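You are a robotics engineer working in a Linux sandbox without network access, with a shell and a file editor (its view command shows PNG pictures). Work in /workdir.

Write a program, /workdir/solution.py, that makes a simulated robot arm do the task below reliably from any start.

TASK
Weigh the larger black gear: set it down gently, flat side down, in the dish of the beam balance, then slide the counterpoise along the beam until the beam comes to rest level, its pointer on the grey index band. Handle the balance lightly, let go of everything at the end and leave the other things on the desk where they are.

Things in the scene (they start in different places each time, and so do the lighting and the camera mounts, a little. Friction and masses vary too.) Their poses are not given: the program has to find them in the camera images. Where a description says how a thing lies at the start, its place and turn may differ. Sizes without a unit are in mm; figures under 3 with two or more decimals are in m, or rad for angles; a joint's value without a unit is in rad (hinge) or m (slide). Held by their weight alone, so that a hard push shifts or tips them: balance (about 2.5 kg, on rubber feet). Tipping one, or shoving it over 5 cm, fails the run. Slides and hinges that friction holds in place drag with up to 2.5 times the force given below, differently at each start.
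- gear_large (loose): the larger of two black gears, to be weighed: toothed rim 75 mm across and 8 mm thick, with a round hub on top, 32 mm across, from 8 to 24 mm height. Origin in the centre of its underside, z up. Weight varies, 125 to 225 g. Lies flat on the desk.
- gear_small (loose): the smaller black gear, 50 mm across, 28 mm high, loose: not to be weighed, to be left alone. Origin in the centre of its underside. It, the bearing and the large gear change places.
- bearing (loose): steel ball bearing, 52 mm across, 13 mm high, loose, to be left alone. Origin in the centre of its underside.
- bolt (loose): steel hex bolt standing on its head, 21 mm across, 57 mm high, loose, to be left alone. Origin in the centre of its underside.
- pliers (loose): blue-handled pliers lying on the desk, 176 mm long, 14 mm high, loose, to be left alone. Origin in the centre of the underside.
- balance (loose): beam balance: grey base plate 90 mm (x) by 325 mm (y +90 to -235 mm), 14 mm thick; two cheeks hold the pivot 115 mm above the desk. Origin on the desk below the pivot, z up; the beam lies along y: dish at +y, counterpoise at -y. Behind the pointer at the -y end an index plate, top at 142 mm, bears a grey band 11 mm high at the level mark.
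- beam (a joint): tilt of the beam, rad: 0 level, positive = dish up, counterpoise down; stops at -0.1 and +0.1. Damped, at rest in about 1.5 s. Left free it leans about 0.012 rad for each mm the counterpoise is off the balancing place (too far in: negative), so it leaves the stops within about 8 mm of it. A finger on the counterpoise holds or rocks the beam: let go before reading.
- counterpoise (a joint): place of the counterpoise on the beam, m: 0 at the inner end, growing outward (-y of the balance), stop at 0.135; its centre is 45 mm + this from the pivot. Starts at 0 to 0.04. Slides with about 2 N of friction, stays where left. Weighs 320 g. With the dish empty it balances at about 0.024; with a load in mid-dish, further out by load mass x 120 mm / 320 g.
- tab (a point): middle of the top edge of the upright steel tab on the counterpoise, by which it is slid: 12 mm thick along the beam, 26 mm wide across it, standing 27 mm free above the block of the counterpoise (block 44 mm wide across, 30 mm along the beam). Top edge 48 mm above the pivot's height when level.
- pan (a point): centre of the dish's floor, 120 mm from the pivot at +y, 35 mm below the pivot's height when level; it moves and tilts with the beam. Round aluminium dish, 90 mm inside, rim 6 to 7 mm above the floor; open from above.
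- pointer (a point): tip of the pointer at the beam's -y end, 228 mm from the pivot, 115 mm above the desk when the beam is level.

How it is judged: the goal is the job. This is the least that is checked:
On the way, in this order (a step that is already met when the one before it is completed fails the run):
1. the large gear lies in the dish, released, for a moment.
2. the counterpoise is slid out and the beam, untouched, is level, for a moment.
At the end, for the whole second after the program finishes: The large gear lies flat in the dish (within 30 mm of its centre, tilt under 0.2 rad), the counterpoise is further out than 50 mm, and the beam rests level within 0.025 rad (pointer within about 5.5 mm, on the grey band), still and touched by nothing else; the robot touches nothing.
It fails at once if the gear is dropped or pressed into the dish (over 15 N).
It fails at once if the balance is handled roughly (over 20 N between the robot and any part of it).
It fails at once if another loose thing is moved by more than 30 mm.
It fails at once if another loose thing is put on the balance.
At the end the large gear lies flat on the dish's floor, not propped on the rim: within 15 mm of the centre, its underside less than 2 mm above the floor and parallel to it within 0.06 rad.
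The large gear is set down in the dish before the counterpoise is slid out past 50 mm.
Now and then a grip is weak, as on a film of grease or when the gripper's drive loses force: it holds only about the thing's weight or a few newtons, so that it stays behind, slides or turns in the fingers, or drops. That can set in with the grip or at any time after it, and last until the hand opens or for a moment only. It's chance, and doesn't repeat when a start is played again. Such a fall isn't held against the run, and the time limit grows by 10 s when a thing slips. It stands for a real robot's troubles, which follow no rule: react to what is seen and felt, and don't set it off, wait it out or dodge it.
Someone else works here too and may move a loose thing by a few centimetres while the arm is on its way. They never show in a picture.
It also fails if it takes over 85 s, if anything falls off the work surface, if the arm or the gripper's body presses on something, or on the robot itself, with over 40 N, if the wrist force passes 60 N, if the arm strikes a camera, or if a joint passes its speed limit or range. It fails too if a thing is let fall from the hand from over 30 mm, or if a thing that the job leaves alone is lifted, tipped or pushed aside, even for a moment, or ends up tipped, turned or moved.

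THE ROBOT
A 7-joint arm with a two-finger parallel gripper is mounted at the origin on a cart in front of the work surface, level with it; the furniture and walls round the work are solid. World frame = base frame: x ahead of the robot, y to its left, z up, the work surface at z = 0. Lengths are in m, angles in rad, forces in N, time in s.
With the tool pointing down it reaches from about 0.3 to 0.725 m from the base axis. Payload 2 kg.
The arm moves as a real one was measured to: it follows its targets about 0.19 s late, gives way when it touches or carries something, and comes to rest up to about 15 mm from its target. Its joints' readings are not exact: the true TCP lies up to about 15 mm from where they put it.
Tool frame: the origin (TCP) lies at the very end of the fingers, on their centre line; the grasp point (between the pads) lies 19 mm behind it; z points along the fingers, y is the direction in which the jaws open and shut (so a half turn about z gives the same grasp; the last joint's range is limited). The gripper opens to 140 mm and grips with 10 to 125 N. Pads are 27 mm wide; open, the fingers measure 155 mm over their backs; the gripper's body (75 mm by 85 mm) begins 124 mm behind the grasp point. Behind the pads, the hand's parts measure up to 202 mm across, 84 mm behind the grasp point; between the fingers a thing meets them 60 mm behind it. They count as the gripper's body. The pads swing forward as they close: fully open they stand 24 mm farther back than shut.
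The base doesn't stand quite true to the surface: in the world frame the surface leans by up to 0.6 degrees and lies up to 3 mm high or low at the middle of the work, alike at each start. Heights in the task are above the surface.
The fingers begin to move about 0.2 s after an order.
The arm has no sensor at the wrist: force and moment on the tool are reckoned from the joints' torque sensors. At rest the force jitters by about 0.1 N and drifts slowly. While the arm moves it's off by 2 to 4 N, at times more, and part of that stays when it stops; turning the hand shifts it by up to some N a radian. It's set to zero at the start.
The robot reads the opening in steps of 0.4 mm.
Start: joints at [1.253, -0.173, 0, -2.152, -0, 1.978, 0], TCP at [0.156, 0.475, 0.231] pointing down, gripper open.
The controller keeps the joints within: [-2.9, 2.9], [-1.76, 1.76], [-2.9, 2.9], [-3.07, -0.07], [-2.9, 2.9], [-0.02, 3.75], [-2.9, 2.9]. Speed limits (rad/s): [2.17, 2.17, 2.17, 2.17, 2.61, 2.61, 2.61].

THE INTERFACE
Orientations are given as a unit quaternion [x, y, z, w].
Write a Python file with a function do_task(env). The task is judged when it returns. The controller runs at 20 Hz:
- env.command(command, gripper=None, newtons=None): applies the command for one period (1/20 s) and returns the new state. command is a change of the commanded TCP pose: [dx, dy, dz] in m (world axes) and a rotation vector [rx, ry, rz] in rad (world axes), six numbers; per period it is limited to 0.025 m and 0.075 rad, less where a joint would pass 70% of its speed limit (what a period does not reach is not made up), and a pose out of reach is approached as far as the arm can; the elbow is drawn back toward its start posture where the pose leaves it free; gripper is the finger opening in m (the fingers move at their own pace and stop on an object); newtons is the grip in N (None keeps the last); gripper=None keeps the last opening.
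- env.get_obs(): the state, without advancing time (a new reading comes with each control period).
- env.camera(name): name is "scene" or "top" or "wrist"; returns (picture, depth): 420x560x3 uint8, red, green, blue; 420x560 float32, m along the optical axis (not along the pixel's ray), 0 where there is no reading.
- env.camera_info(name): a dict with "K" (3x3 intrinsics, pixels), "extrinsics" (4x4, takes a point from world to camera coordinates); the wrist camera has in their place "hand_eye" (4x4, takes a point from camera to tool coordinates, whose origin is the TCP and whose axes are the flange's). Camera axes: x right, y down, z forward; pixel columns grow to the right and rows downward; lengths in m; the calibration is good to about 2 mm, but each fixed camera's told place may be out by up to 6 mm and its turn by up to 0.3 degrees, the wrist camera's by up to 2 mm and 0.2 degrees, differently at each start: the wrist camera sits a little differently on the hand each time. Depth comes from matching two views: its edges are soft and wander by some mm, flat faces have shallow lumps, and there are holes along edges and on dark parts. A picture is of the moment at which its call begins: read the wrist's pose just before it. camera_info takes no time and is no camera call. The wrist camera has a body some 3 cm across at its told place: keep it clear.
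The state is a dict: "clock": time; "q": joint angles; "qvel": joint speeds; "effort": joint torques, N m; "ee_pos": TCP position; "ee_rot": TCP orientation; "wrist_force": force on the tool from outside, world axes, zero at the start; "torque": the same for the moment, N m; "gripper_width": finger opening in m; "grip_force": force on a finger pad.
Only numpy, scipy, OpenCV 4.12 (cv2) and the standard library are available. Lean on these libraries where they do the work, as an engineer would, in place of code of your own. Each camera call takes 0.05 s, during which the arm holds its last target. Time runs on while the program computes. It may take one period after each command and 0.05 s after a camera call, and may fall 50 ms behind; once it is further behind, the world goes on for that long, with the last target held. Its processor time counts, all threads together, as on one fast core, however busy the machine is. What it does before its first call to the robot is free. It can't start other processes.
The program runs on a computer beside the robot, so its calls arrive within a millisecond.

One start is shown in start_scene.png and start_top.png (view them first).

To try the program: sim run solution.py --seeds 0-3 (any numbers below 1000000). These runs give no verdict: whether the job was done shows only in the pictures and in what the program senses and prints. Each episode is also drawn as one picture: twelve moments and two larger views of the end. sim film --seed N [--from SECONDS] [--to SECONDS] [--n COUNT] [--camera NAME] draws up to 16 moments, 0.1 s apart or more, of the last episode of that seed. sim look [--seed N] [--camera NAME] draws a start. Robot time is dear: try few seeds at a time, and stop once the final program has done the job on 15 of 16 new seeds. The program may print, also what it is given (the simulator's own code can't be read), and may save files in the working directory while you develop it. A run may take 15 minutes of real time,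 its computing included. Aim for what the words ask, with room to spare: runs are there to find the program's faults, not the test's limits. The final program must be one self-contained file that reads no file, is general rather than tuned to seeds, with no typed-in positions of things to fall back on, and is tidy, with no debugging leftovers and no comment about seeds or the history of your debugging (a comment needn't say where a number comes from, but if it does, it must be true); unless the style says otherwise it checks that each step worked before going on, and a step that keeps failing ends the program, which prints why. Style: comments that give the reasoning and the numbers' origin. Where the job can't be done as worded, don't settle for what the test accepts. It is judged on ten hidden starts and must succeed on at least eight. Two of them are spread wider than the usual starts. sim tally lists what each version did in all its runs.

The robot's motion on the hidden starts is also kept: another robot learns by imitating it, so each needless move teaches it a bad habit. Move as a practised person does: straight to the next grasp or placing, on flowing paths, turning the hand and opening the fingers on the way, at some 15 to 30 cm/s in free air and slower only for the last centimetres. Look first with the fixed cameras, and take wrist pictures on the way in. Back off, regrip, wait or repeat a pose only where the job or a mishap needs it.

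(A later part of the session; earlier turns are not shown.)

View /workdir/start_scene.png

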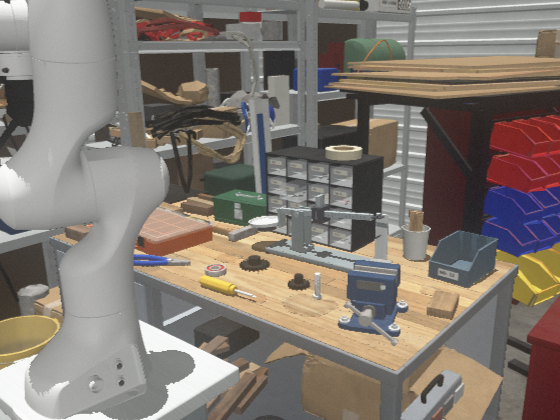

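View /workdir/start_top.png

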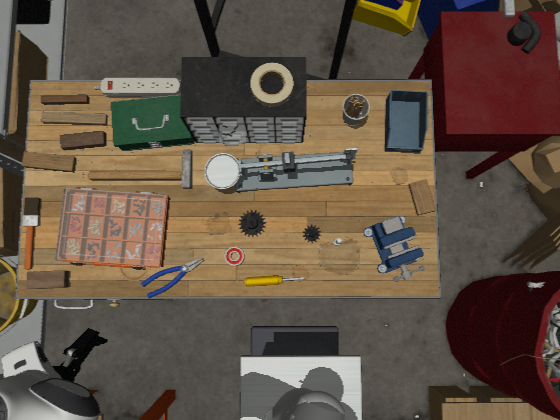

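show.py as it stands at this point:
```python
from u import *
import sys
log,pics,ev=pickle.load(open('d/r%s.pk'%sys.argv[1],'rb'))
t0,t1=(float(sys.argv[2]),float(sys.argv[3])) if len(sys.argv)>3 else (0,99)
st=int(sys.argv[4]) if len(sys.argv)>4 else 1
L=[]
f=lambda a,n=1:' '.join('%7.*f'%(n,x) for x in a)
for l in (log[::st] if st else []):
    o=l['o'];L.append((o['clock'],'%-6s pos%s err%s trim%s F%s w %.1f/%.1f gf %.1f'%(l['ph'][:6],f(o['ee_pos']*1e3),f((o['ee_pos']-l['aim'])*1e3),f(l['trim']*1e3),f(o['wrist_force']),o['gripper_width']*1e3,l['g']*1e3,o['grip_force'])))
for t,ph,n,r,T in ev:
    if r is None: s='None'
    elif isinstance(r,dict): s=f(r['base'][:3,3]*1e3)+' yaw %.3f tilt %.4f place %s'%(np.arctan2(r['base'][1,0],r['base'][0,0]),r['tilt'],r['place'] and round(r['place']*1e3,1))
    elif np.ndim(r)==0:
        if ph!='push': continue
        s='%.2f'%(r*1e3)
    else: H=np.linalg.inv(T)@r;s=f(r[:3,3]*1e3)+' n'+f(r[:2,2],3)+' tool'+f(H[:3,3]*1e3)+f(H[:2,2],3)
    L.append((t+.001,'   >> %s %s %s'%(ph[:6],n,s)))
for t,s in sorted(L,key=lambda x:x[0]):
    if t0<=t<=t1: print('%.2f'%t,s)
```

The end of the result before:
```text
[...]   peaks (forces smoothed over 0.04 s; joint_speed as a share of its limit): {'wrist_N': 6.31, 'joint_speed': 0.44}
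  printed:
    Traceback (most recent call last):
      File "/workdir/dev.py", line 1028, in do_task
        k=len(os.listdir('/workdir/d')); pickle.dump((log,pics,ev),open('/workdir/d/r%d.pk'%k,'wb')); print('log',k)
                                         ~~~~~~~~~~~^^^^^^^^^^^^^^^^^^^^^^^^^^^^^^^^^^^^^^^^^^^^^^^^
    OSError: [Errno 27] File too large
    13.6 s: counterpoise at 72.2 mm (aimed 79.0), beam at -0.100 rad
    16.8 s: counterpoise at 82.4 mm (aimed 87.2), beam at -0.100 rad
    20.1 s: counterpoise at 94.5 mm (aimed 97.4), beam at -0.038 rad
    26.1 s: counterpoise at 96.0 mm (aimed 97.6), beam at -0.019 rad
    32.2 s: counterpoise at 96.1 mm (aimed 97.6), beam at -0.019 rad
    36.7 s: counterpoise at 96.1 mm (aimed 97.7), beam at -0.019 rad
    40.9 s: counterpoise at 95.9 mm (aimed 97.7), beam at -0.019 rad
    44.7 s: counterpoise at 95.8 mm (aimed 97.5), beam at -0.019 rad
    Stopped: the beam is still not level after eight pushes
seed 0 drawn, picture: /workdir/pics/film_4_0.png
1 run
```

```bash
cd /workdir; ls -la d; df -h . | tail -1; python3 - <<'E'
import pickle
u=pickle._Unpickler(open('d/r3.pk','rb'))
try: u.load()
except Exception as e: print(repr(e))
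log=next(v for v in u.memo.values() if isinstance(v,list))
pics=[v for v in u.memo.values() if isinstance(v,dict) and 'im' in v and 'info' in v]
print(len(log),len(pics),pics[-1]['obs']['clock'])
pickle.dump((log,pics,[]),open('d/r3b.pk','wb'))
E
python3 show.py 3b 2.8 14 | cut -c1-150 | awk '$1<4||$1>5.2'; python3 show.py 3b 19.5 27 2
```

View /workdir/pics/film_4_0.png

```text
total 118980
drwxr-xr-x 2 agent agent     4096 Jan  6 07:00 .
drwxr-xr-x 4 agent agent     4096 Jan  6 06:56 ..
-rw-r--r-- 1 agent agent  6587697 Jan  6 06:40 cap0.pk
-rw-r--r-- 1 agent agent 23350687 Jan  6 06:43 ex1.pk
-rw-r--r-- 1 agent agent 24775752 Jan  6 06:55 r2.pk
-rw-r--r-- 1 agent agent 67108864 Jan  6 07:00 r3.pk
/dev/vda        252G  2.0G   80G   3% /
EOFError()
566 40 13.2583
2.84 pick_g pos  457.0    87.3    74.7 err    0.5     0.2    39.3 trim    1.5     0.8     0.4 F    3.9    -6.2     0.2 w 58.1/58.0 gf 0.0
2.89 pick_g pos  457.3    87.3    64.7 err    0.8     0.3    33.4 trim    1.5     0.9     0.4 F    4.3    -6.0    -0.2 w 58.1/58.0 gf 0.0
2.99 pick_g pos  456.4    86.0    46.4 err   -0.0    -1.8    20.1 trim    1.4     1.0     0.4 F    4.1    -5.2    -1.6 w 58.1/58.0 gf 0.0
3.04 pick_g pos  455.7    85.1    39.4 err   -0.7    -2.9    15.2 trim    1.4     1.1     0.3 F    4.6    -5.1    -1.6 w 58.1/58.0 gf 0.0
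3.09 pick_g pos  455.5    84.5    34.2 err   -0.8    -3.6    11.6 trim    1.5     1.4     0.3 F    5.2    -5.5    -1.5 w 58.1/58.0 gf 0.0
3.14 pick_g pos  455.6    84.5    30.2 err   -0.7    -3.8     8.9 trim    1.6     1.7     0.3 F    4.9    -6.8    -1.6 w 58.1/58.0 gf 0.0
3.19 pick_g pos  455.7    84.8    27.2 err   -0.7    -3.5     7.0 trim    1.7     2.1     0.4 F    4.9    -6.7    -1.2 w 58.1/58.0 gf 0.0
3.24 pick_g pos  455.7    85.4    25.1 err   -0.7    -3.1     5.6 trim    1.8     2.4     0.4 F    4.6    -6.4    -0.6 w 58.1/58.0 gf 0.0
3.29 pick_g pos  455.7    86.0    23.7 err   -0.7    -2.5     4.3 trim    1.9     2.7     0.5 F    4.3    -6.2    -0.3 w 58.1/58.0 gf 0.0
3.34 pick_g pos  455.7    86.6    22.7 err   -0.6    -1.9     3.4 trim    2.0     3.0     0.5 F    4.2    -6.3    -0.3 w 58.1/58.0 gf 0.0
3.39 pick_g pos  455.7    87.1    22.2 err   -0.7    -1.4     2.9 trim    2.1     3.2     0.4 F    4.2    -6.5    -0.1 w 58.1/58.0 gf 0.0
3.44 pick_g pos  455.6    87.5    22.0 err   -0.7    -0.9     2.6 trim    2.2     3.4     0.3 F    3.9    -6.4    -0.3 w 58.1/58.0 gf 0.0
3.49 pick_g pos  455.6    87.9    22.0 err   -0.7    -0.6     2.6 trim    2.3     3.5     0.0 F    3.5    -6.2     0.2 w 58.1/0.0 gf 0.0
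3.54 pick_g pos  455.7    88.1    22.0 err   -0.6    -0.4     2.6 trim    2.3     3.6    -0.3 F    3.5    -6.2     0.1 w 58.1/0.0 gf 0.0
3.59 pick_g pos  455.8    88.2    22.0 err   -0.5    -0.2     2.6 trim    2.4     3.6    -0.6 F    3.5    -6.0    -0.2 w 58.1/0.0 gf 0.0
3.64 pick_g pos  455.8    88.3    22.0 err   -0.5    -0.1     2.6 trim    2.5     3.6    -0.9 F    3.6    -6.4    -0.3 w 58.1/0.0 gf 0.0
3.69 pick_g pos  455.9    88.4    22.0 err   -0.4    -0.1     2.6 trim    2.5     3.6    -1.3 F    3.5    -6.3    -0.4 w 48.2/0.0 gf 0.0
3.74 pick_g pos  456.0    88.5    22.0 err   -0.3    -0.0     2.6 trim    2.6     3.6    -1.6 F    3.3    -6.3    -0.3 w 35.6/0.0 gf 0.0
3.79 pick_g pos  456.4    88.8    22.2 err    0.1     0.3     2.8 trim    2.6     3.6    -1.6 F    4.2    -5.8    -0.7 w 28.2/0.0 gf 29.3
3.84 carry_ pos  456.6    88.9    22.2 err    0.3     0.4     1.9 trim    2.6     3.6    -1.6 F    2.6    -6.9     1.9 w 28.2/0.0 gf 29.5
3.94 carry_ pos  456.6    88.8    22.1 err    0.2     0.4    -4.4 trim    2.6     3.6    -1.9 F    2.5    -6.6     3.3 w 28.2/0.0 gf 29.7
3.99 carry_ pos  456.7    88.9    22.2 err    0.2     0.4    -9.8 trim    2.5     3.6    -2.2 F    2.2    -6.6     3.0 w 28.2/0.0 gf 29.6
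5.21 carry_ pos  518.6   157.6   126.1 err  -55.6   -39.8     0.7 trim   -1.0     0.2    -1.3 F    2.5    -6.8    -1.4 w 28.2/0.0 gf 29.3
5.26 carry_ pos  527.5   167.0   127.3 err  -56.7   -35.5     1.9 trim   -0.9     0.2    -1.7 F    3.5    -6.4    -1.4 w 28.2/0.0 gf 29.3
5.31 carry_ pos  536.1   175.7   127.8 err  -58.5   -30.8     2.6 trim   -0.9     0.3    -2.2 F    4.1    -5.2    -3.2 w 28.2/0.0 gf 29.3
5.36 carry_ pos  545.1   183.4   128.0 err  -59.0   -25.2     3.0 trim   -0.8     0.5    -2.5 F    2.8    -4.7    -1.8 w 28.2/0.0 gf 29.3
5.46 carry_ pos  564.7   195.1   127.0 err  -55.8   -10.9     2.6 trim   -0.7     0.7    -2.9 F    3.8    -5.3    -1.8 w 28.2/0.0 gf 29.3
5.51 carry_ pos  574.1   198.6   125.6 err  -54.2    -4.6     1.7 trim   -0.7     1.3    -3.1 F    4.0    -5.6    -2.9 w 28.2/0.0 gf 29.3
5.56 carry_ pos  583.1   200.5   124.0 err  -54.2     0.5     1.0 trim   -0.6     1.9    -3.1 F    3.1    -4.8    -2.6 w 28.2/0.0 gf 29.3
5.61 carry_ pos  592.1   201.0   122.3 err  -52.9     3.8     0.9 trim   -0.5     2.4    -3.0 F    2.8    -4.2    -2.3 w 28.2/0.0 gf 29.3
5.71 carry_ pos  610.2   198.1   119.3 err  -44.6     4.2     2.8 trim   -0.4     2.8    -2.7 F    5.0    -6.2    -2.7 w 28.2/0.0 gf 29.3
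5.76 carry_ pos  618.4   195.4   117.6 err  -38.4     2.6     4.2 trim   -0.2     3.2    -2.2 F    4.2    -5.2    -2.4 w 28.2/0.0 gf 29.3
5.81 carry_ pos  625.6   192.5   115.8 err  -31.7     0.3     5.6 trim   -0.0     3.7    -1.7 F    3.7    -4.6    -2.7 w 28.2/0.0 gf 29.3
5.86 carry_ pos  632.1   189.9   113.5 err  -25.0    -1.8     7.1 trim    0.3     4.3    -1.3 F    5.0    -5.3    -2.1 w 28.2/0.0 gf 29.3
5.96 carry_ pos  641.1   186.6   107.4 err  -15.4    -3.5     3.9 trim    0.8     4.9    -1.0 F    4.9    -7.0    -2.3 w 28.2/0.0 gf 29.3
6.01 carry_ pos  643.2   185.7   104.1 err  -13.1    -3.7     2.3 trim    1.4     5.5    -0.5 F    4.7    -5.6    -2.7 w 28.2/0.0 gf 29.3
6.06 carry_ pos  643.9   185.3   101.1 err  -12.1    -3.6     1.1 trim    2.0     6.1    -0.1 F    4.4    -5.5    -2.8 w 28.2/0.0 gf 29.3
6.11 carry_ pos  644.0   185.2    98.6 err  -11.9    -3.4     0.2 trim    2.6     6.7     0.4 F    6.3    -5.0     0.3 w 28.2/0.0 gf 29.8
6.16 carry_ pos  645.1   185.2    98.1 err  -10.7    -3.1     0.9 trim    3.3     7.3     0.9 F    3.5    -5.8    -0.2 w 28.2/0.0 gf 29.6
6.21 carry_ pos  645.5   185.3    98.1 err  -10.3    -2.8     1.9 trim    3.9     7.9     1.4 F    3.1    -5.6    -0.5 w 28.2/0.0 gf 29.5
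6.26 carry_ pos  645.5   185.3    98.1 err  -10.2    -2.6     2.7 trim    4.5     8.4     1.9 F    3.0    -5.4    -0.7 w 28.2/0.0 gf 29.5
6.31 carry_ pos  645.5   185.3    98.1 err  -10.1    -2.6     2.8 trim    5.1     8.9     2.3 F    2.8    -5.5    -0.8 w 28.2/0.0 gf 29.5
6.36 set_do pos  645.7   185.4    98.1 err  -10.0    -2.5     3.2 trim    5.8     9.3     2.4 F    3.0    -5.6    -0.8 w 28.2/0.0 gf 29.5
6.41 set_do pos  645.9   185.5    98.0 err   -9.7    -2.4     3.5 trim    6.4     9.7     2.4 F    3.0    -5.6    -0.7 w 28.2/0.0 gf 29.5
6.46 set_do pos  646.3   185.6    97.9 err   -9.4    -2.3     3.9 trim    7.0    10.0     2.3 F    2.8    -5.7    -0.9 w 28.2/0.0 gf 29.5
6.51 set_do pos  646.8   185.9    97.7 err   -8.8    -2.0     4.0 trim    7.6    10.3     2.1 F    2.8    -5.9    -1.5 w 28.2/0.0 gf 29.4
6.56 set_do pos  647.5   186.2    97.2 err   -8.1    -1.7     3.9 trim    8.3    10.5     1.8 F    3.5    -5.8    -1.5 w 28.2/0.0 gf 29.4
6.61 set_do pos  648.2   186.5    96.6 err   -7.4    -1.4     3.7 trim    8.9    10.7     1.5 F    3.3    -5.6    -1.3 w 28.2/0.0 gf 29.5
6.66 set_do pos  649.0   186.8    95.9 err   -6.6    -1.1     3.4 trim    9.5    10.9     1.3 F    3.3    -5.3    -0.7 w 28.2/0.0 gf 29.5
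6.71 set_do pos  649.7   187.1    95.2 err   -5.9    -0.7     3.1 trim   10.1    11.1     1.1 F    3.7    -4.9    -2.4 w 28.2/0.0 gf 29.3
6.76 set_do pos  650.4   187.5    94.3 err   -5.3    -0.4     2.6 trim   10.8    11.1     0.9 F    3.3    -4.9    -2.3 w 28.2/0.0 gf 29.3
6.81 set_do pos  650.9   187.8    93.1 err   -4.8    -0.1     1.8 trim   11.4    11.2     0.9 F    3.2    -5.3    -2.6 w 28.2/0.0 gf 29.3
6.86 set_do pos  651.1   188.1    92.3 err   -4.5     0.2     1.4 trim   12.0    11.2     0.9 F    0.9    -5.1     2.7 w 28.2/0.0 gf 30.0
6.91 set_do pos  651.2   188.1    92.5 err    0.1     0.0     0.3 trim   12.5    11.2     0.9 F    1.9    -5.3    -1.0 w 28.2/58.0 gf 29.4
6.96 set_do pos  651.9   188.3    92.6 err    0.8     0.3     0.3 trim   12.5    11.2     0.9 F    2.8    -5.1    -1.4 w 28.2/58.0 gf 29.4
7.01 set_do pos  652.0   188.5    92.4 err    0.9     0.4     0.2 trim   12.5    11.2     0.9 F    1.9    -5.8    -0.4 w 28.2/58.0 gf 29.6
7.06 set_do pos  651.9   188.5    92.4 err    0.9     0.4     0.2 trim   12.5    11.2     0.9 F    2.3    -5.6    -0.6 w 28.2/58.0 gf 29.5
7.11 set_do pos  651.9   188.6    92.4 err    0.8     0.5     0.1 trim   12.5    11.2     0.9 F    2.5    -5.0    -1.4 w 38.0/58.0 gf 0.0
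7.16 set_do pos  651.9   188.8    92.4 err    0.8     0.8     0.2 trim   12.5    11.2     0.9 F    3.1    -4.9    -0.6 w 50.3/58.0 gf 0.0
7.21 go_to_ pos  651.9   189.1    92.5 err    0.8     1.0    -0.7 trim   12.5    11.2     0.9 F    3.1    -4.9    -1.0 w 57.7/58.0 gf 0.0
7.26 go_to_ pos  651.9   189.4    92.5 err    0.7     1.0    -3.0 trim   12.5    11.1     0.9 F    3.2    -4.9    -1.3 w 58.1/58.0 gf 0.0
7.31 go_to_ pos  651.9   189.6    92.6 err    0.7     0.9    -6.8 trim   12.4    10.9     0.9 F    3.5    -5.2    -1.5 w 58.1/58.0 gf 0.0
7.36 go_to_ pos  652.3   189.9    93.0 err    1.0     0.8   -11.8 trim   12.3    10.7     0.8 F    3.2    -5.3    -1.8 w 58.1/58.0 gf 0.0
7.41 go_to_ pos  653.1   190.3    93.9 err    1.8     0.8   -17.8 trim   12.1    10.5     0.8 F    3.3    -5.6    -1.9 w 58.1/58.0 gf 0.0
7.46 go_to_ pos  654.0   190.7    95.5 err    2.7     1.1   -24.6 trim   11.9    10.2     0.7 F    3.6    -5.9    -2.5 w 58.1/58.0 gf 0.0
7.56 go_to_ pos  655.6   191.2   102.1 err    4.3     3.0   -38.8 trim   11.5     9.9     0.6 F    4.5    -4.9    -1.7 w 58.1/58.0 gf 0.0
7.61 go_to_ pos  656.4   191.5   107.1 err    5.4     5.0   -44.3 trim   11.0     9.6     0.6 F    4.7    -4.6    -2.8 w 58.1/58.0 gf 0.0
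7.66 go_to_ pos  656.8   191.2   113.7 err    6.1     7.2   -46.4 trim   10.3     9.4     0.6 F    4.9    -4.5    -3.2 w 58.1/58.0 gf 0.0
7.71 go_to_ pos  657.3   190.2   122.6 err    6.9     9.0   -44.5 trim    9.7     9.2     0.6 F    4.5    -4.3    -3.0 w 58.1/58.0 gf 0.0
7.81 go_to_ pos  658.6   186.1   143.9 err    9.5    13.0   -34.2 trim    9.1     9.1     0.6 F    4.7    -5.3    -0.8 w 58.1/58.0 gf 0.0
7.86 go_to_ pos  659.0   183.1   154.0 err   11.5    16.9   -29.3 trim    8.5     9.1     0.6 F    5.1    -5.3     0.6 w 58.1/58.0 gf 0.0
7.91 go_to_ pos  659.2   179.3   163.3 err   13.8    21.8   -25.0 trim    7.9     9.2     0.6 F    4.6    -4.5    -0.6 w 58.1/58.0 gf 0.0
7.96 go_to_ pos  659.5   174.5   171.8 err   16.7    26.8   -20.8 trim    7.3     9.3     0.6 F    3.2    -5.1    -0.2 w 58.1/58.0 gf 0.0
8.06 go_to_ pos  659.8   161.8   185.4 err   22.4    34.4   -13.8 trim    6.8     9.4     0.5 F    5.1    -4.7     0.3 w 58.1/58.0 gf 0.0
8.11 go_to_ pos  658.8   154.1   190.2 err   24.3    37.0   -11.6 trim    6.4     9.4     0.2 F    5.2    -3.8     0.2 w 58.1/58.0 gf 0.0
8.16 go_to_ pos  656.5   145.2   193.8 err   24.8    38.5   -10.2 trim    6.0     9.5    -0.1 F    5.0    -3.9    -0.4 w 58.1/58.0 gf 0.0
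8.21 go_to_ pos  653.0   134.6   196.8 err   24.2    38.3    -9.3 trim    5.6     9.6    -0.4 F    3.7    -4.8     0.6 w 58.1/58.0 gf 0.0
8.31 go_to_ pos  644.2   110.3   201.7 err   21.3    35.0    -7.1 trim    5.2     9.6    -0.6 F    3.0    -6.3     0.5 w 58.1/58.0 gf 0.0
8.36 go_to_ pos  639.9    98.8   204.0 err   19.9    34.1    -5.2 trim    4.9     9.7    -0.8 F    4.0    -6.7    -0.0 w 58.1/58.0 gf 0.0
8.41 go_to_ pos  636.1    87.9   205.8 err   19.0    33.8    -2.7 trim    4.5     9.8    -1.0 F    3.3    -4.9    -0.2 w 58.1/58.0 gf 0.0
8.46 go_to_ pos  632.3    76.6   207.2 err   17.9    32.2     0.7 trim    4.1     9.8    -1.1 F    4.4    -5.3    -0.0 w 58.1/58.0 gf 0.0
8.56 go_to_ pos  624.5    53.8   208.2 err   11.5    12.3     5.2 trim    3.8     9.9    -1.2 F    3.6    -5.7     0.2 w 58.1/58.0 gf 0.0
8.61 go_to_ pos  620.7    44.4   207.8 err    8.7     5.9     7.8 trim    3.4    10.0    -1.1 F    3.6    -7.9    -0.6 w 58.1/58.0 gf 0.0
8.66 go_to_ pos  617.4    37.4   206.8 err    6.5     2.1    10.7 trim    3.0    10.3    -1.0 F    3.1    -7.6    -0.0 w 58.1/58.0 gf 0.0
8.71 go_to_ pos  614.7    32.9   205.0 err    4.6     0.5    13.7 trim    2.8    10.7    -0.9 F    3.5    -7.0     0.3 w 58.1/58.0 gf 0.0
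8.81 go_to_ pos  610.3    28.7   198.9 err    1.8     0.3    18.6 trim    2.7    11.1    -0.8 F    3.9    -6.2    -0.2 w 58.1/58.0 gf 0.0
8.86 go_to_ pos  608.5    27.9   195.0 err    0.3     0.3    18.8 trim    2.9    11.5    -0.7 F    3.8    -5.7     0.6 w 58.1/58.0 gf 0.0
8.91 go_to_ pos  607.4    27.5   190.5 err   -0.5     0.2    17.5 trim    3.2    12.0    -0.5 F    4.0    -5.7     0.6 w 58.1/58.0 gf 0.0
8.96 go_to_ pos  606.4    27.1   185.3 err   -1.5    -0.1    14.7 trim    3.5    12.5    -0.3 F    3.4    -6.5     0.0 w 58.1/58.0 gf 0.0
9.01 go_to_ pos  604.9    26.6   180.2 err   -2.9    -0.5    11.5 trim    3.9    13.0    -0.1 F    2.9    -6.7    -0.3 w 58.1/58.0 gf 0.0
9.06 go_to_ pos  603.4    26.3   175.7 err   -4.3    -0.9     8.6 trim    4.4    13.2     0.1 F    2.4    -6.6    -1.1 w 58.1/58.0 gf 0.0
9.11 go_to_ pos  602.2    26.0   172.2 err   -5.6    -1.2     6.2 trim    5.0    13.4     0.4 F    2.8    -6.9    -1.2 w 58.1/58.0 gf 0.0
9.16 go_to_ pos  601.2    25.9   169.8 err   -6.5    -1.3     4.7 trim    5.6    13.6     0.7 F    3.3    -6.2    -0.8 w 58.1/58.0 gf 0.0
9.21 go_to_ pos  600.7    26.0   168.2 err   -7.0    -1.3     3.8 trim    6.2    13.8     1.0 F    3.2    -6.6    -0.4 w 58.1/58.0 gf 0.0
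9.26 push   pos  600.6    26.1   167.4 err   -6.9    -0.2     3.0 trim    6.9    13.9     1.2 F    3.0    -6.5     0.2 w 58.1/58.0 gf 0.0
9.31 push   pos  600.6    26.4   167.2 err   -6.2     2.3     2.7 trim    7.5    14.1     1.3 F    3.3    -6.5     0.3 w 58.1/53.0 gf 0.0
9.36 push   pos  600.8    26.5   167.2 err   -5.2     5.4     2.7 trim    8.1    14.1     1.2 F    3.6    -5.8     0.4 w 58.1/48.0 gf 0.0
9.41 push   pos  601.0    26.3   167.3 err   -4.2     8.0     2.7 trim    8.7    14.2     1.0 F    3.3    -5.7     0.2 w 58.1/43.0 gf 0.0
9.46 push   pos  601.1    25.4   167.3 err   -3.2     9.9     2.7 trim    9.3    14.3     0.7 F    3.4    -5.7     0.1 w 58.1/38.0 gf 0.0
9.51 push   pos  601.2    23.7   167.3 err   -2.3    11.1     2.7 trim    9.9    14.4     0.4 F    4.0    -5.6    -0.7 w 53.2/33.0 gf 0.0
9.56 push   pos  601.3    21.3   167.3 err   -1.4    11.7     2.7 trim   10.5    14.5     0.0 F    3.6    -5.6    -0.5 w 48.2/28.0 gf 0.0
9.61 push   pos  601.4    18.5   167.3 err   -0.4    11.7     2.7 trim   11.1    14.5    -0.3 F    3.3    -6.1    -0.3 w 43.3/24.0 gf 0.0
9.66 push   pos  601.5    16.4   167.2 err    0.5    12.5     2.6 trim   11.5    14.5    -0.7 F    2.0    -4.0    -0.1 w 38.4/24.0 gf 1.9
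9.71 push   pos  601.7    17.2   167.1 err    1.5    16.2     2.4 trim   11.9    14.5    -1.0 F    3.7    -2.5    -1.4 w 33.4/24.0 gf 2.3
9.76 push   pos  601.9    18.0   167.0 err    2.6    19.8     2.3 trim   12.1    14.2    -1.3 F    4.0    -2.2    -0.8 w 28.5/24.0 gf 2.4
9.81 push   pos  602.1    18.2   166.7 err    3.5    23.0     2.0 trim   12.2    13.8    -1.6 F    3.7    -2.2     0.4 w 24.3/24.0 gf 2.3
9.86 push   pos  601.9    17.6   166.4 err    4.2    25.2     1.6 trim   12.2    13.5    -1.9 F    3.2    -1.2     1.0 w 23.9/24.0 gf 2.5
9.91 push   pos  601.5    16.2   165.9 err    4.6    26.7     1.1 trim   12.1    13.1    -2.1 F    3.2    -1.2     1.6 w 23.9/24.0 gf 2.5
9.96 push   pos  600.9    14.1   165.2 err    4.9    27.5     0.4 trim   12.0    12.7    -2.3 F    2.9    -1.6     1.6 w 23.9/24.0 gf 2.5
10.01 push   pos  600.2    11.5   164.4 err    5.0    27.8    -0.4 trim   11.8    12.3    -2.3 F    2.0    -1.3     0.7 w 23.9/24.0 gf 2.5
10.06 push   pos  599.3     8.4   163.5 err    4.9    27.5    -1.3 trim   11.7    12.0    -2.3 F    2.7    -0.0     0.9 w 23.9/24.0 gf 2.5
10.11 push   pos  598.4     5.0   162.7 err    4.8    27.0    -2.2 trim   11.5    11.6    -2.1 F    2.3     0.5     1.5 w 23.9/24.0 gf 2.5
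10.16 push   pos  597.4     1.4   161.9 err    4.6    26.4    -3.0 trim   11.3    11.2    -1.9 F    3.4     0.4     0.9 w 23.9/24.0 gf 2.4
10.21 push   pos  596.3    -2.1   161.4 err    4.4    25.7    -3.5 trim   11.2    10.8    -1.5 F    2.9    -0.2    -0.2 w 23.9/24.0 gf 2.4
10.26 push   pos  595.3    -5.7   161.1 err    4.2    25.1    -3.9 trim   11.1    10.5    -1.1 F    3.0    -0.7    -0.3 w 23.9/24.0 gf 2.4
10.31 push   pos  594.2    -9.1   161.0 err    3.9    24.5    -4.0 trim   11.0    10.1    -0.6 F    3.3    -0.9    -0.3 w 23.9/24.0 gf 2.4
10.36 push   pos  593.2   -12.4   161.0 err    3.8    24.1    -4.0 trim   11.0     9.7    -0.1 F    3.1    -1.0     0.2 w 23.9/24.0 gf 2.4
10.41 push   pos  592.2   -15.6   161.2 err    3.6    23.8    -3.8 trim   10.9     9.4     0.4 F    2.9     0.1    -0.5 w 23.9/24.0 gf 2.4
10.46 push   pos  591.3   -18.8   161.5 err    3.5    23.5    -3.6 trim   10.9     9.0     0.8 F    3.3     0.5    -1.1 w 23.9/24.0 gf 2.4
10.51 push   pos  590.4   -21.8   161.8 err    3.3    22.8    -3.3 trim   10.9     8.6     1.2 F    2.8     0.9    -1.1 w 23.9/24.0 gf 2.4
10.56 push   pos  589.4   -24.9   162.1 err    2.9    21.6    -3.0 trim   10.9     8.2     1.6 F    2.5     0.6    -1.0 w 23.9/24.0 gf 2.4
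10.61 push   pos  588.5   -27.9   162.3 err    2.4    20.1    -2.8 trim   10.9     7.8     2.0 F    3.1     0.2    -1.1 w 23.9/24.0 gf 2.4
10.66 push   pos  587.7   -30.7   162.6 err    1.8    18.4    -2.6 trim   11.0     7.4     2.4 F    3.6    -0.5    -1.1 w 23.9/24.0 gf 2.4
10.71 push   pos  586.9   -33.3   162.8 err    1.3    16.6    -2.4 trim   11.0     6.9     2.7 F    2.9    -0.2    -0.9 w 23.9/24.0 gf 2.4
10.76 push   pos  586.2   -35.6   162.9 err    0.8    15.0    -2.2 trim   11.0     6.3     2.9 F    2.2    -0.2    -0.9 w 23.9/24.0 gf 2.4
10.81 push   pos  585.6   -37.5   163.1 err    0.2    13.0    -2.1 trim   11.1     5.8     3.2 F    2.4     0.0    -0.6 w 23.9/24.0 gf 2.4
10.86 push   pos  585.1   -39.1   163.1 err   -0.3    11.4    -2.0 trim   11.2     5.2     3.5 F    2.2     0.3    -0.5 w 23.9/24.0 gf 2.4
10.91 push   pos  584.8   -40.4   163.2 err   -0.7    10.1    -1.9 trim   11.3     4.5     3.7 F    2.4     0.4    -1.0 w 23.9/24.0 gf 2.4
10.96 push   pos  584.5   -41.4   163.3 err   -0.9     9.1    -1.9 trim   11.4     3.9     4.0 F    2.1     0.5    -1.6 w 23.9/24.0 gf 2.3
11.01 push   pos  584.3   -42.1   163.3 err   -1.1     8.4    -1.8 trim   11.5     3.3     4.2 F    2.1     0.5    -1.7 w 23.9/24.0 gf 2.3
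11.06 push   pos  584.2   -42.7   163.3 err   -1.3     7.8    -1.8 trim   11.6     2.7     4.4 F    2.0     0.2    -1.6 w 23.9/24.0 gf 2.3
11.11 push   pos  584.1   -43.2   163.3 err   -1.3     7.4    -1.8 trim   11.8     2.0     4.7 F    1.2     0.4    -1.9 w 23.9/24.0 gf 2.3
11.16 push   pos  584.0   -43.6   163.3 err   -1.4     7.0    -1.8 trim   12.0     1.4     4.9 F    1.5     0.4    -2.0 w 23.9/24.0 gf 2.3
11.21 read_b pos  584.0   -43.9   163.3 err   -1.4     6.6    -1.8 trim   12.1     0.8     5.1 F    1.5     0.6    -2.1 w 23.9/58.0 gf 2.4
11.26 read_b pos  584.0   -44.3   163.3 err   -1.4     6.2    -1.8 trim   12.1     0.8     5.1 F    0.9     0.2    -2.2 w 23.9/58.0 gf 2.3
11.31 read_b pos  584.0   -44.8   163.4 err   -1.4     5.8    -1.8 trim   12.1     0.8     5.1 F    0.6     0.3    -2.6 w 23.9/58.0 gf 2.3
11.36 read_b pos  583.9   -45.2   163.4 err   -1.5     5.3    -1.7 trim   12.1     0.8     5.1 F    0.9     0.3    -2.4 w 23.9/58.0 gf 2.3
11.41 read_b pos  584.7   -46.7   163.8 err   -0.7     3.8    -1.4 trim   12.1     0.8     5.1 F    3.4    -4.3    -1.4 w 34.1/58.0 gf 0.0
11.46 read_b pos  585.4   -49.4   164.4 err   -0.0     1.1    -0.7 trim   12.1     0.8     5.1 F    4.0    -5.4    -1.3 w 46.5/58.0 gf 0.0
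11.56 read_b pos  585.6   -55.0   165.8 err    0.2    -4.5     0.7 trim   12.1     0.8     5.1 F    3.5    -5.4    -0.8 w 58.1/58.0 gf 0.0
11.66 read_b pos  585.5   -57.9   166.7 err    0.1    -7.3     1.6 trim   12.1     0.8     5.1 F    3.2    -2.3    -1.9 w 58.1/58.0 gf 2.0
11.76 read_b pos  585.7   -56.7   166.8 err    0.3    -6.1     1.7 trim   12.1     0.8     5.1 F    3.9    -5.1    -0.6 w 58.1/58.0 gf 0.0
11.86 read_b pos  585.7   -56.6   166.9 err    0.3    -6.1     1.7 trim   12.1     0.8     5.1 F    4.1    -5.1    -0.7 w 58.1/58.0 gf 0.0
11.96 read_b pos  585.7   -56.9   166.9 err    0.3    -6.3     1.7 trim   12.1     0.8     5.1 F    4.4    -5.3    -0.9 w 58.1/58.0 gf 0.0
12.06 read_b pos  585.7   -57.0   166.9 err    0.3    -6.5     1.7 trim   12.1     0.8     5.1 F    4.4    -5.4    -1.0 w 58.1/58.0 gf 0.0
12.16 read_b pos  585.7   -57.1   166.9 err    0.3    -6.5     1.7 trim   12.1     0.8     5.1 F    4.2    -5.2    -1.0 w 58.1/58.0 gf 0.0
12.26 read_b pos  585.7   -57.0   166.8 err    0.3    -6.5     1.7 trim   12.1     0.8     5.1 F    4.3    -5.3    -0.9 w 58.1/58.0 gf 0.0
12.36 read_b pos  585.7   -56.9   166.8 err    0.3    -6.4     1.7 trim   12.1     0.8     5.1 F    4.2    -5.4    -1.0 w 58.1/58.0 gf 0.0
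12.46 read_b pos  585.7   -56.9   166.8 err    0.3    -6.3     1.7 trim   12.1     0.8     5.1 F    4.0    -5.2    -1.0 w 58.1/58.0 gf 0.0
12.56 read_b pos  585.7   -56.8   166.8 err    0.3    -6.3     1.7 trim   12.1     0.8     5.1 F    4.1    -5.3    -0.9 w 58.1/58.0 gf 0.0
12.66 read_b pos  585.7   -56.8   166.8 err    0.3    -6.2     1.7 trim   12.1     0.8     5.1 F    4.5    -5.1    -0.6 w 58.1/58.0 gf 0.0
12.76 read_b pos  585.7   -56.7   166.8 err    0.3    -6.2     1.7 trim   12.1     0.8     5.1 F    4.3    -5.3    -0.7 w 58.1/58.0 gf 0.0
12.86 read_b pos  585.7   -56.7   166.8 err    0.3    -6.2     1.7 trim   12.1     0.8     5.1 F    4.3    -5.3    -0.9 w 58.1/58.0 gf 0.0
12.96 read_b pos  585.7   -56.7   166.8 err    0.3    -6.1     1.7 trim   12.1     0.8     5.1 F    4.4    -5.3    -0.7 w 58.1/58.0 gf 0.0
13.06 read_b pos  585.7   -56.6   166.8 err    0.3    -6.1     1.6 trim   12.1     0.8     5.1 F    4.4    -5.4    -0.9 w 58.1/58.0 gf 0.0
13.16 read_b pos  585.7   -56.6   166.8 err    0.3    -6.0     1.6 trim   12.1     0.8     5.1 F    4.4    -5.4    -0.7 w 58.1/58.0 gf 0.0
13.26 read_b pos  585.7   -56.5   166.8 err    0.3    -6.0     1.6 trim   12.1     0.8     5.1 F    4.5    -5.5    -0.8 w 58.1/58.0 gf 0.0
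13.36 read_b pos  585.7   -56.5   166.8 err    0.3    -6.0     1.6 trim   12.1     0.8     5.1 F    4.2    -5.3    -0.7 w 58.1/58.0 gf 0.0
13.46 read_b pos  585.7   -56.5   166.8 err    0.3    -5.9     1.6 trim   12.1     0.8     5.1 F    4.1    -5.4    -0.9 w 58.1/58.0 gf 0.0
13.73 push   pos  585.7   -56.4   166.8 err    0.7    -5.1     1.6 trim   12.1     0.8     5.1 F    4.3    -5.4    -0.6 w 58.1/58.0 gf 0.0
13.78 push   pos  585.7   -56.4   166.8 err    3.2    -0.6     1.6 trim   12.1     1.4     4.9 F    4.2    -5.2    -0.7 w 58.1/53.0 gf 0.0
13.83 push   pos  585.7   -56.6   166.8 err    3.7     0.1     1.6 trim   12.0     2.0     4.7 F    4.0    -5.1    -0.8 w 58.1/48.0 gf 0.0
13.88 push   pos  585.7   -57.2   166.9 err    4.0     0.2     1.7 trim   12.0     2.5     4.5 F    4.2    -4.5    -0.7 w 58.1/43.0 gf 0.0
13.93 push   pos  585.6   -58.0   166.9 err    4.1    -0.2     1.7 trim   11.9     3.0     4.3 F    4.2    -1.2    -2.2 w 58.1/38.0 gf 2.3
13.98 push   pos  585.7   -57.2   166.9 err    4.2     0.5     1.7 trim   11.8     3.6     4.1 F    4.4    -2.6    -1.6 w 53.2/33.0 gf 1.0
19.67 read_b pos  576.7   -73.4   167.1 err   -2.1    -6.3     0.9 trim    1.9     0.3     2.9 F    4.6    -6.1    -0.7 w 58.1/58.0 gf 0.0
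19.87 read_b pos  576.7   -73.3   167.1 err   -2.1    -6.2     0.9 trim    1.9     0.3     2.9 F    4.8    -6.5    -0.5 w 58.1/58.0 gf 0.0
20.20 push   pos  576.7   -73.3   167.1 err   -1.8    -5.7     1.5 trim    1.9     0.3     2.9 F    4.9    -6.4    -0.5 w 58.1/58.0 gf 0.0
20.30 push   pos  576.6   -73.4   167.0 err   -1.4    -5.0     2.5 trim    2.4     1.5     2.6 F    4.8    -6.2    -0.1 w 58.1/48.0 gf 0.0
20.40 push   pos  575.9   -73.5   166.4 err   -2.1    -5.1     1.9 trim    3.0     2.7     2.4 F    4.6    -6.8    -0.3 w 58.1/48.0 gf 0.0
20.50 push   pos  575.4   -73.0   165.8 err   -2.7    -4.6     1.3 trim    3.6     4.0     2.2 F    5.5    -6.8    -0.7 w 48.2/48.0 gf 0.0
20.60 push   pos  575.3   -71.9   165.6 err   -2.7    -3.5     1.1 trim    4.3     5.1     1.9 F    5.4    -6.7    -0.4 w 47.9/48.0 gf 0.0
20.75 push   pos  575.5   -70.0   165.6 err   -2.5    -1.6     1.1 trim    4.9     5.9     1.6 F    5.3    -6.5    -0.3 w 47.9/40.0 gf 0.0
20.95 push   pos  575.7   -68.8   165.6 err   -2.3    -0.4     1.1 trim    4.9     5.9     1.6 F    4.8    -6.3    -0.5 w 40.8/32.0 gf 0.0
21.15 push   pos  575.8   -67.3   165.5 err   -2.2     1.1     1.0 trim    4.9     5.9     1.6 F    4.7    -6.4    -0.7 w 32.0/30.1 gf 0.0
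21.35 push   pos  575.7   -67.7   165.5 err   -2.3     0.7     1.0 trim    4.9     5.9     1.6 F    5.7    -4.9    -1.3 w 30.3/28.4 gf 1.1
21.55 push   pos  575.8   -66.6   165.4 err   -2.2     1.7     0.9 trim    4.9     5.9     1.6 F    4.1    -4.9    -1.0 w 28.5/27.9 gf 0.5
21.75 push   pos  575.8   -66.4   165.4 err   -2.3     2.0     0.9 trim    4.9     5.9     1.6 F    5.0    -4.4    -1.3 w 27.8/25.1 gf 0.6
21.95 push   pos  575.8   -65.8   165.4 err   -2.2     2.6     0.9 trim    4.9     5.9     1.6 F    5.0    -4.4    -1.2 w 25.3/25.0 gf 0.5
22.15 push   pos  575.8   -65.8   165.4 err   -2.2     2.6     0.9 trim    4.9     5.9     1.6 F    4.4    -3.6    -1.5 w 25.0/25.0 gf 0.9
22.35 push   pos  575.8   -65.8   165.3 err   -2.2     2.6     0.9 trim    4.9     5.9     1.6 F    4.5    -3.6    -1.4 w 25.0/25.0 gf 0.9
22.55 push   pos  575.8   -65.8   165.4 err   -2.2     2.6     0.9 trim    4.9     5.9     1.6 F    4.5    -3.8    -1.5 w 25.0/25.0 gf 0.8
22.75 push   pos  575.8   -65.8   165.3 err   -2.2     2.6     0.9 trim    4.9     5.9     1.6 F    4.7    -3.7    -1.5 w 25.0/25.0 gf 0.8
22.95 push   pos  575.8   -65.8   165.3 err   -2.2     2.6     0.9 trim    4.9     5.9     1.6 F    4.6    -3.8    -1.3 w 25.0/23.5 gf 0.8
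23.15 push   pos  575.9   -65.3   165.3 err   -2.2     3.1     0.8 trim    4.9     5.9     1.6 F    5.4    -3.9    -2.0 w 23.6/23.5 gf 0.7
23.41 push   pos  575.8   -65.3   165.3 err   -2.2     3.1     0.8 trim    4.9     5.9     1.6 F    4.2    -3.5    -1.5 w 23.6/23.5 gf 0.9
23.61 push   pos  575.8   -65.3   165.3 err   -2.2     3.1     0.8 trim    4.9     5.9     1.6 F    4.4    -3.5    -1.8 w 23.6/23.5 gf 0.9
23.76 read_b pos  575.8   -65.3   165.3 err   -2.2     3.1     0.8 trim    4.9     5.9     1.6 F    4.5    -3.7    -1.7 w 23.6/58.0 gf 0.9
23.86 read_b pos  575.8   -65.3   165.3 err   -2.2     3.1     0.8 trim    4.9     5.9     1.6 F    4.3    -3.7    -1.8 w 23.6/58.0 gf 0.8
23.96 read_b pos  575.8   -65.6   165.3 err   -2.2     2.8     0.8 trim    4.9     5.9     1.6 F    4.1    -4.6    -1.2 w 33.4/58.0 gf 0.0
24.11 read_b pos  575.6   -67.4   165.3 err   -2.4     1.0     0.8 trim    4.9     5.9     1.6 F    4.3    -5.2    -1.4 w 58.1/58.0 gf 0.0
24.31 read_b pos  575.5   -68.2   165.3 err   -2.5     0.2     0.8 trim    4.9     5.9     1.6 F    4.5    -5.3    -1.4 w 58.1/58.0 gf 0.0
24.51 read_b pos  575.5   -68.2   165.3 err   -2.5     0.2     0.8 trim    4.9     5.9     1.6 F    4.6    -5.5    -1.2 w 58.1/58.0 gf 0.0
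24.71 read_b pos  575.5   -68.2   165.3 err   -2.5     0.2     0.8 trim    4.9     5.9     1.6 F    4.5    -5.4    -1.3 w 58.1/58.0 gf 0.0
24.91 read_b pos  575.5   -68.2   165.3 err   -2.5     0.2     0.8 trim    4.9     5.9     1.6 F    4.3    -5.2    -1.2 w 58.1/58.0 gf 0.0
25.11 read_b pos  575.5   -68.2   165.3 err   -2.5     0.2     0.8 trim    4.9     5.9     1.6 F    4.4    -5.3    -1.5 w 58.1/58.0 gf 0.0
25.31 read_b pos  575.5   -68.2   165.3 err   -2.5     0.2     0.8 trim    4.9     5.9     1.6 F    4.6    -5.3    -1.0 w 58.1/58.0 gf 0.0
25.51 read_b pos  575.5   -68.2   165.3 err   -2.5     0.2     0.8 trim    4.9     5.9     1.6 F    4.5    -5.3    -1.1 w 58.1/58.0 gf 0.0
25.71 read_b pos  575.5   -68.2   165.3 err   -2.5     0.2     0.8 trim    4.9     5.9     1.6 F    4.3    -5.3    -1.3 w 58.1/58.0 gf 0.0
25.91 read_b pos  575.5   -68.2   165.3 err   -2.5     0.2     0.8 trim    4.9     5.9     1.6 F    4.4    -5.3    -1.1 w 58.1/58.0 gf 0.0
26.27 push   pos  575.5   -68.2   165.3 err   -2.6     0.2     1.6 trim    4.9     5.9     1.6 F    4.4    -5.4    -1.1 w 58.1/58.0 gf 0.0
26.37 push   pos  575.5   -68.2   165.3 err   -2.7     0.8     3.6 trim    5.6     5.8     1.4 F    4.5    -5.5    -1.0 w 58.1/58.0 gf 0.0
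26.47 push   pos  575.1   -68.2   165.0 err   -3.0     0.8     3.3 trim    6.2     5.8     1.1 F    4.6    -5.6    -1.0 w 58.1/53.0 gf 0.0
26.57 push   pos  574.8   -68.4   164.6 err   -3.4     0.7     2.9 trim    7.0     5.7     0.7 F    4.2    -5.7    -0.9 w 58.1/53.0 gf 0.0
26.67 push   pos  574.7   -68.5   164.6 err   -3.5     0.5     2.9 trim    7.9     5.6     0.0 F    4.2    -5.7    -1.0 w 53.2/53.0 gf 0.0
26.77 push   pos  574.7   -68.5   164.6 err   -3.5     0.5     2.9 trim    8.8     5.4    -0.7 F    4.3    -5.9    -1.2 w 53.2/53.0 gf 0.0
26.97 push   pos  574.6   -68.5   164.3 err   -3.6     0.5     2.6 trim    9.2     5.4    -1.1 F    4.0    -5.7    -1.0 w 53.2/37.0 gf 0.0
```

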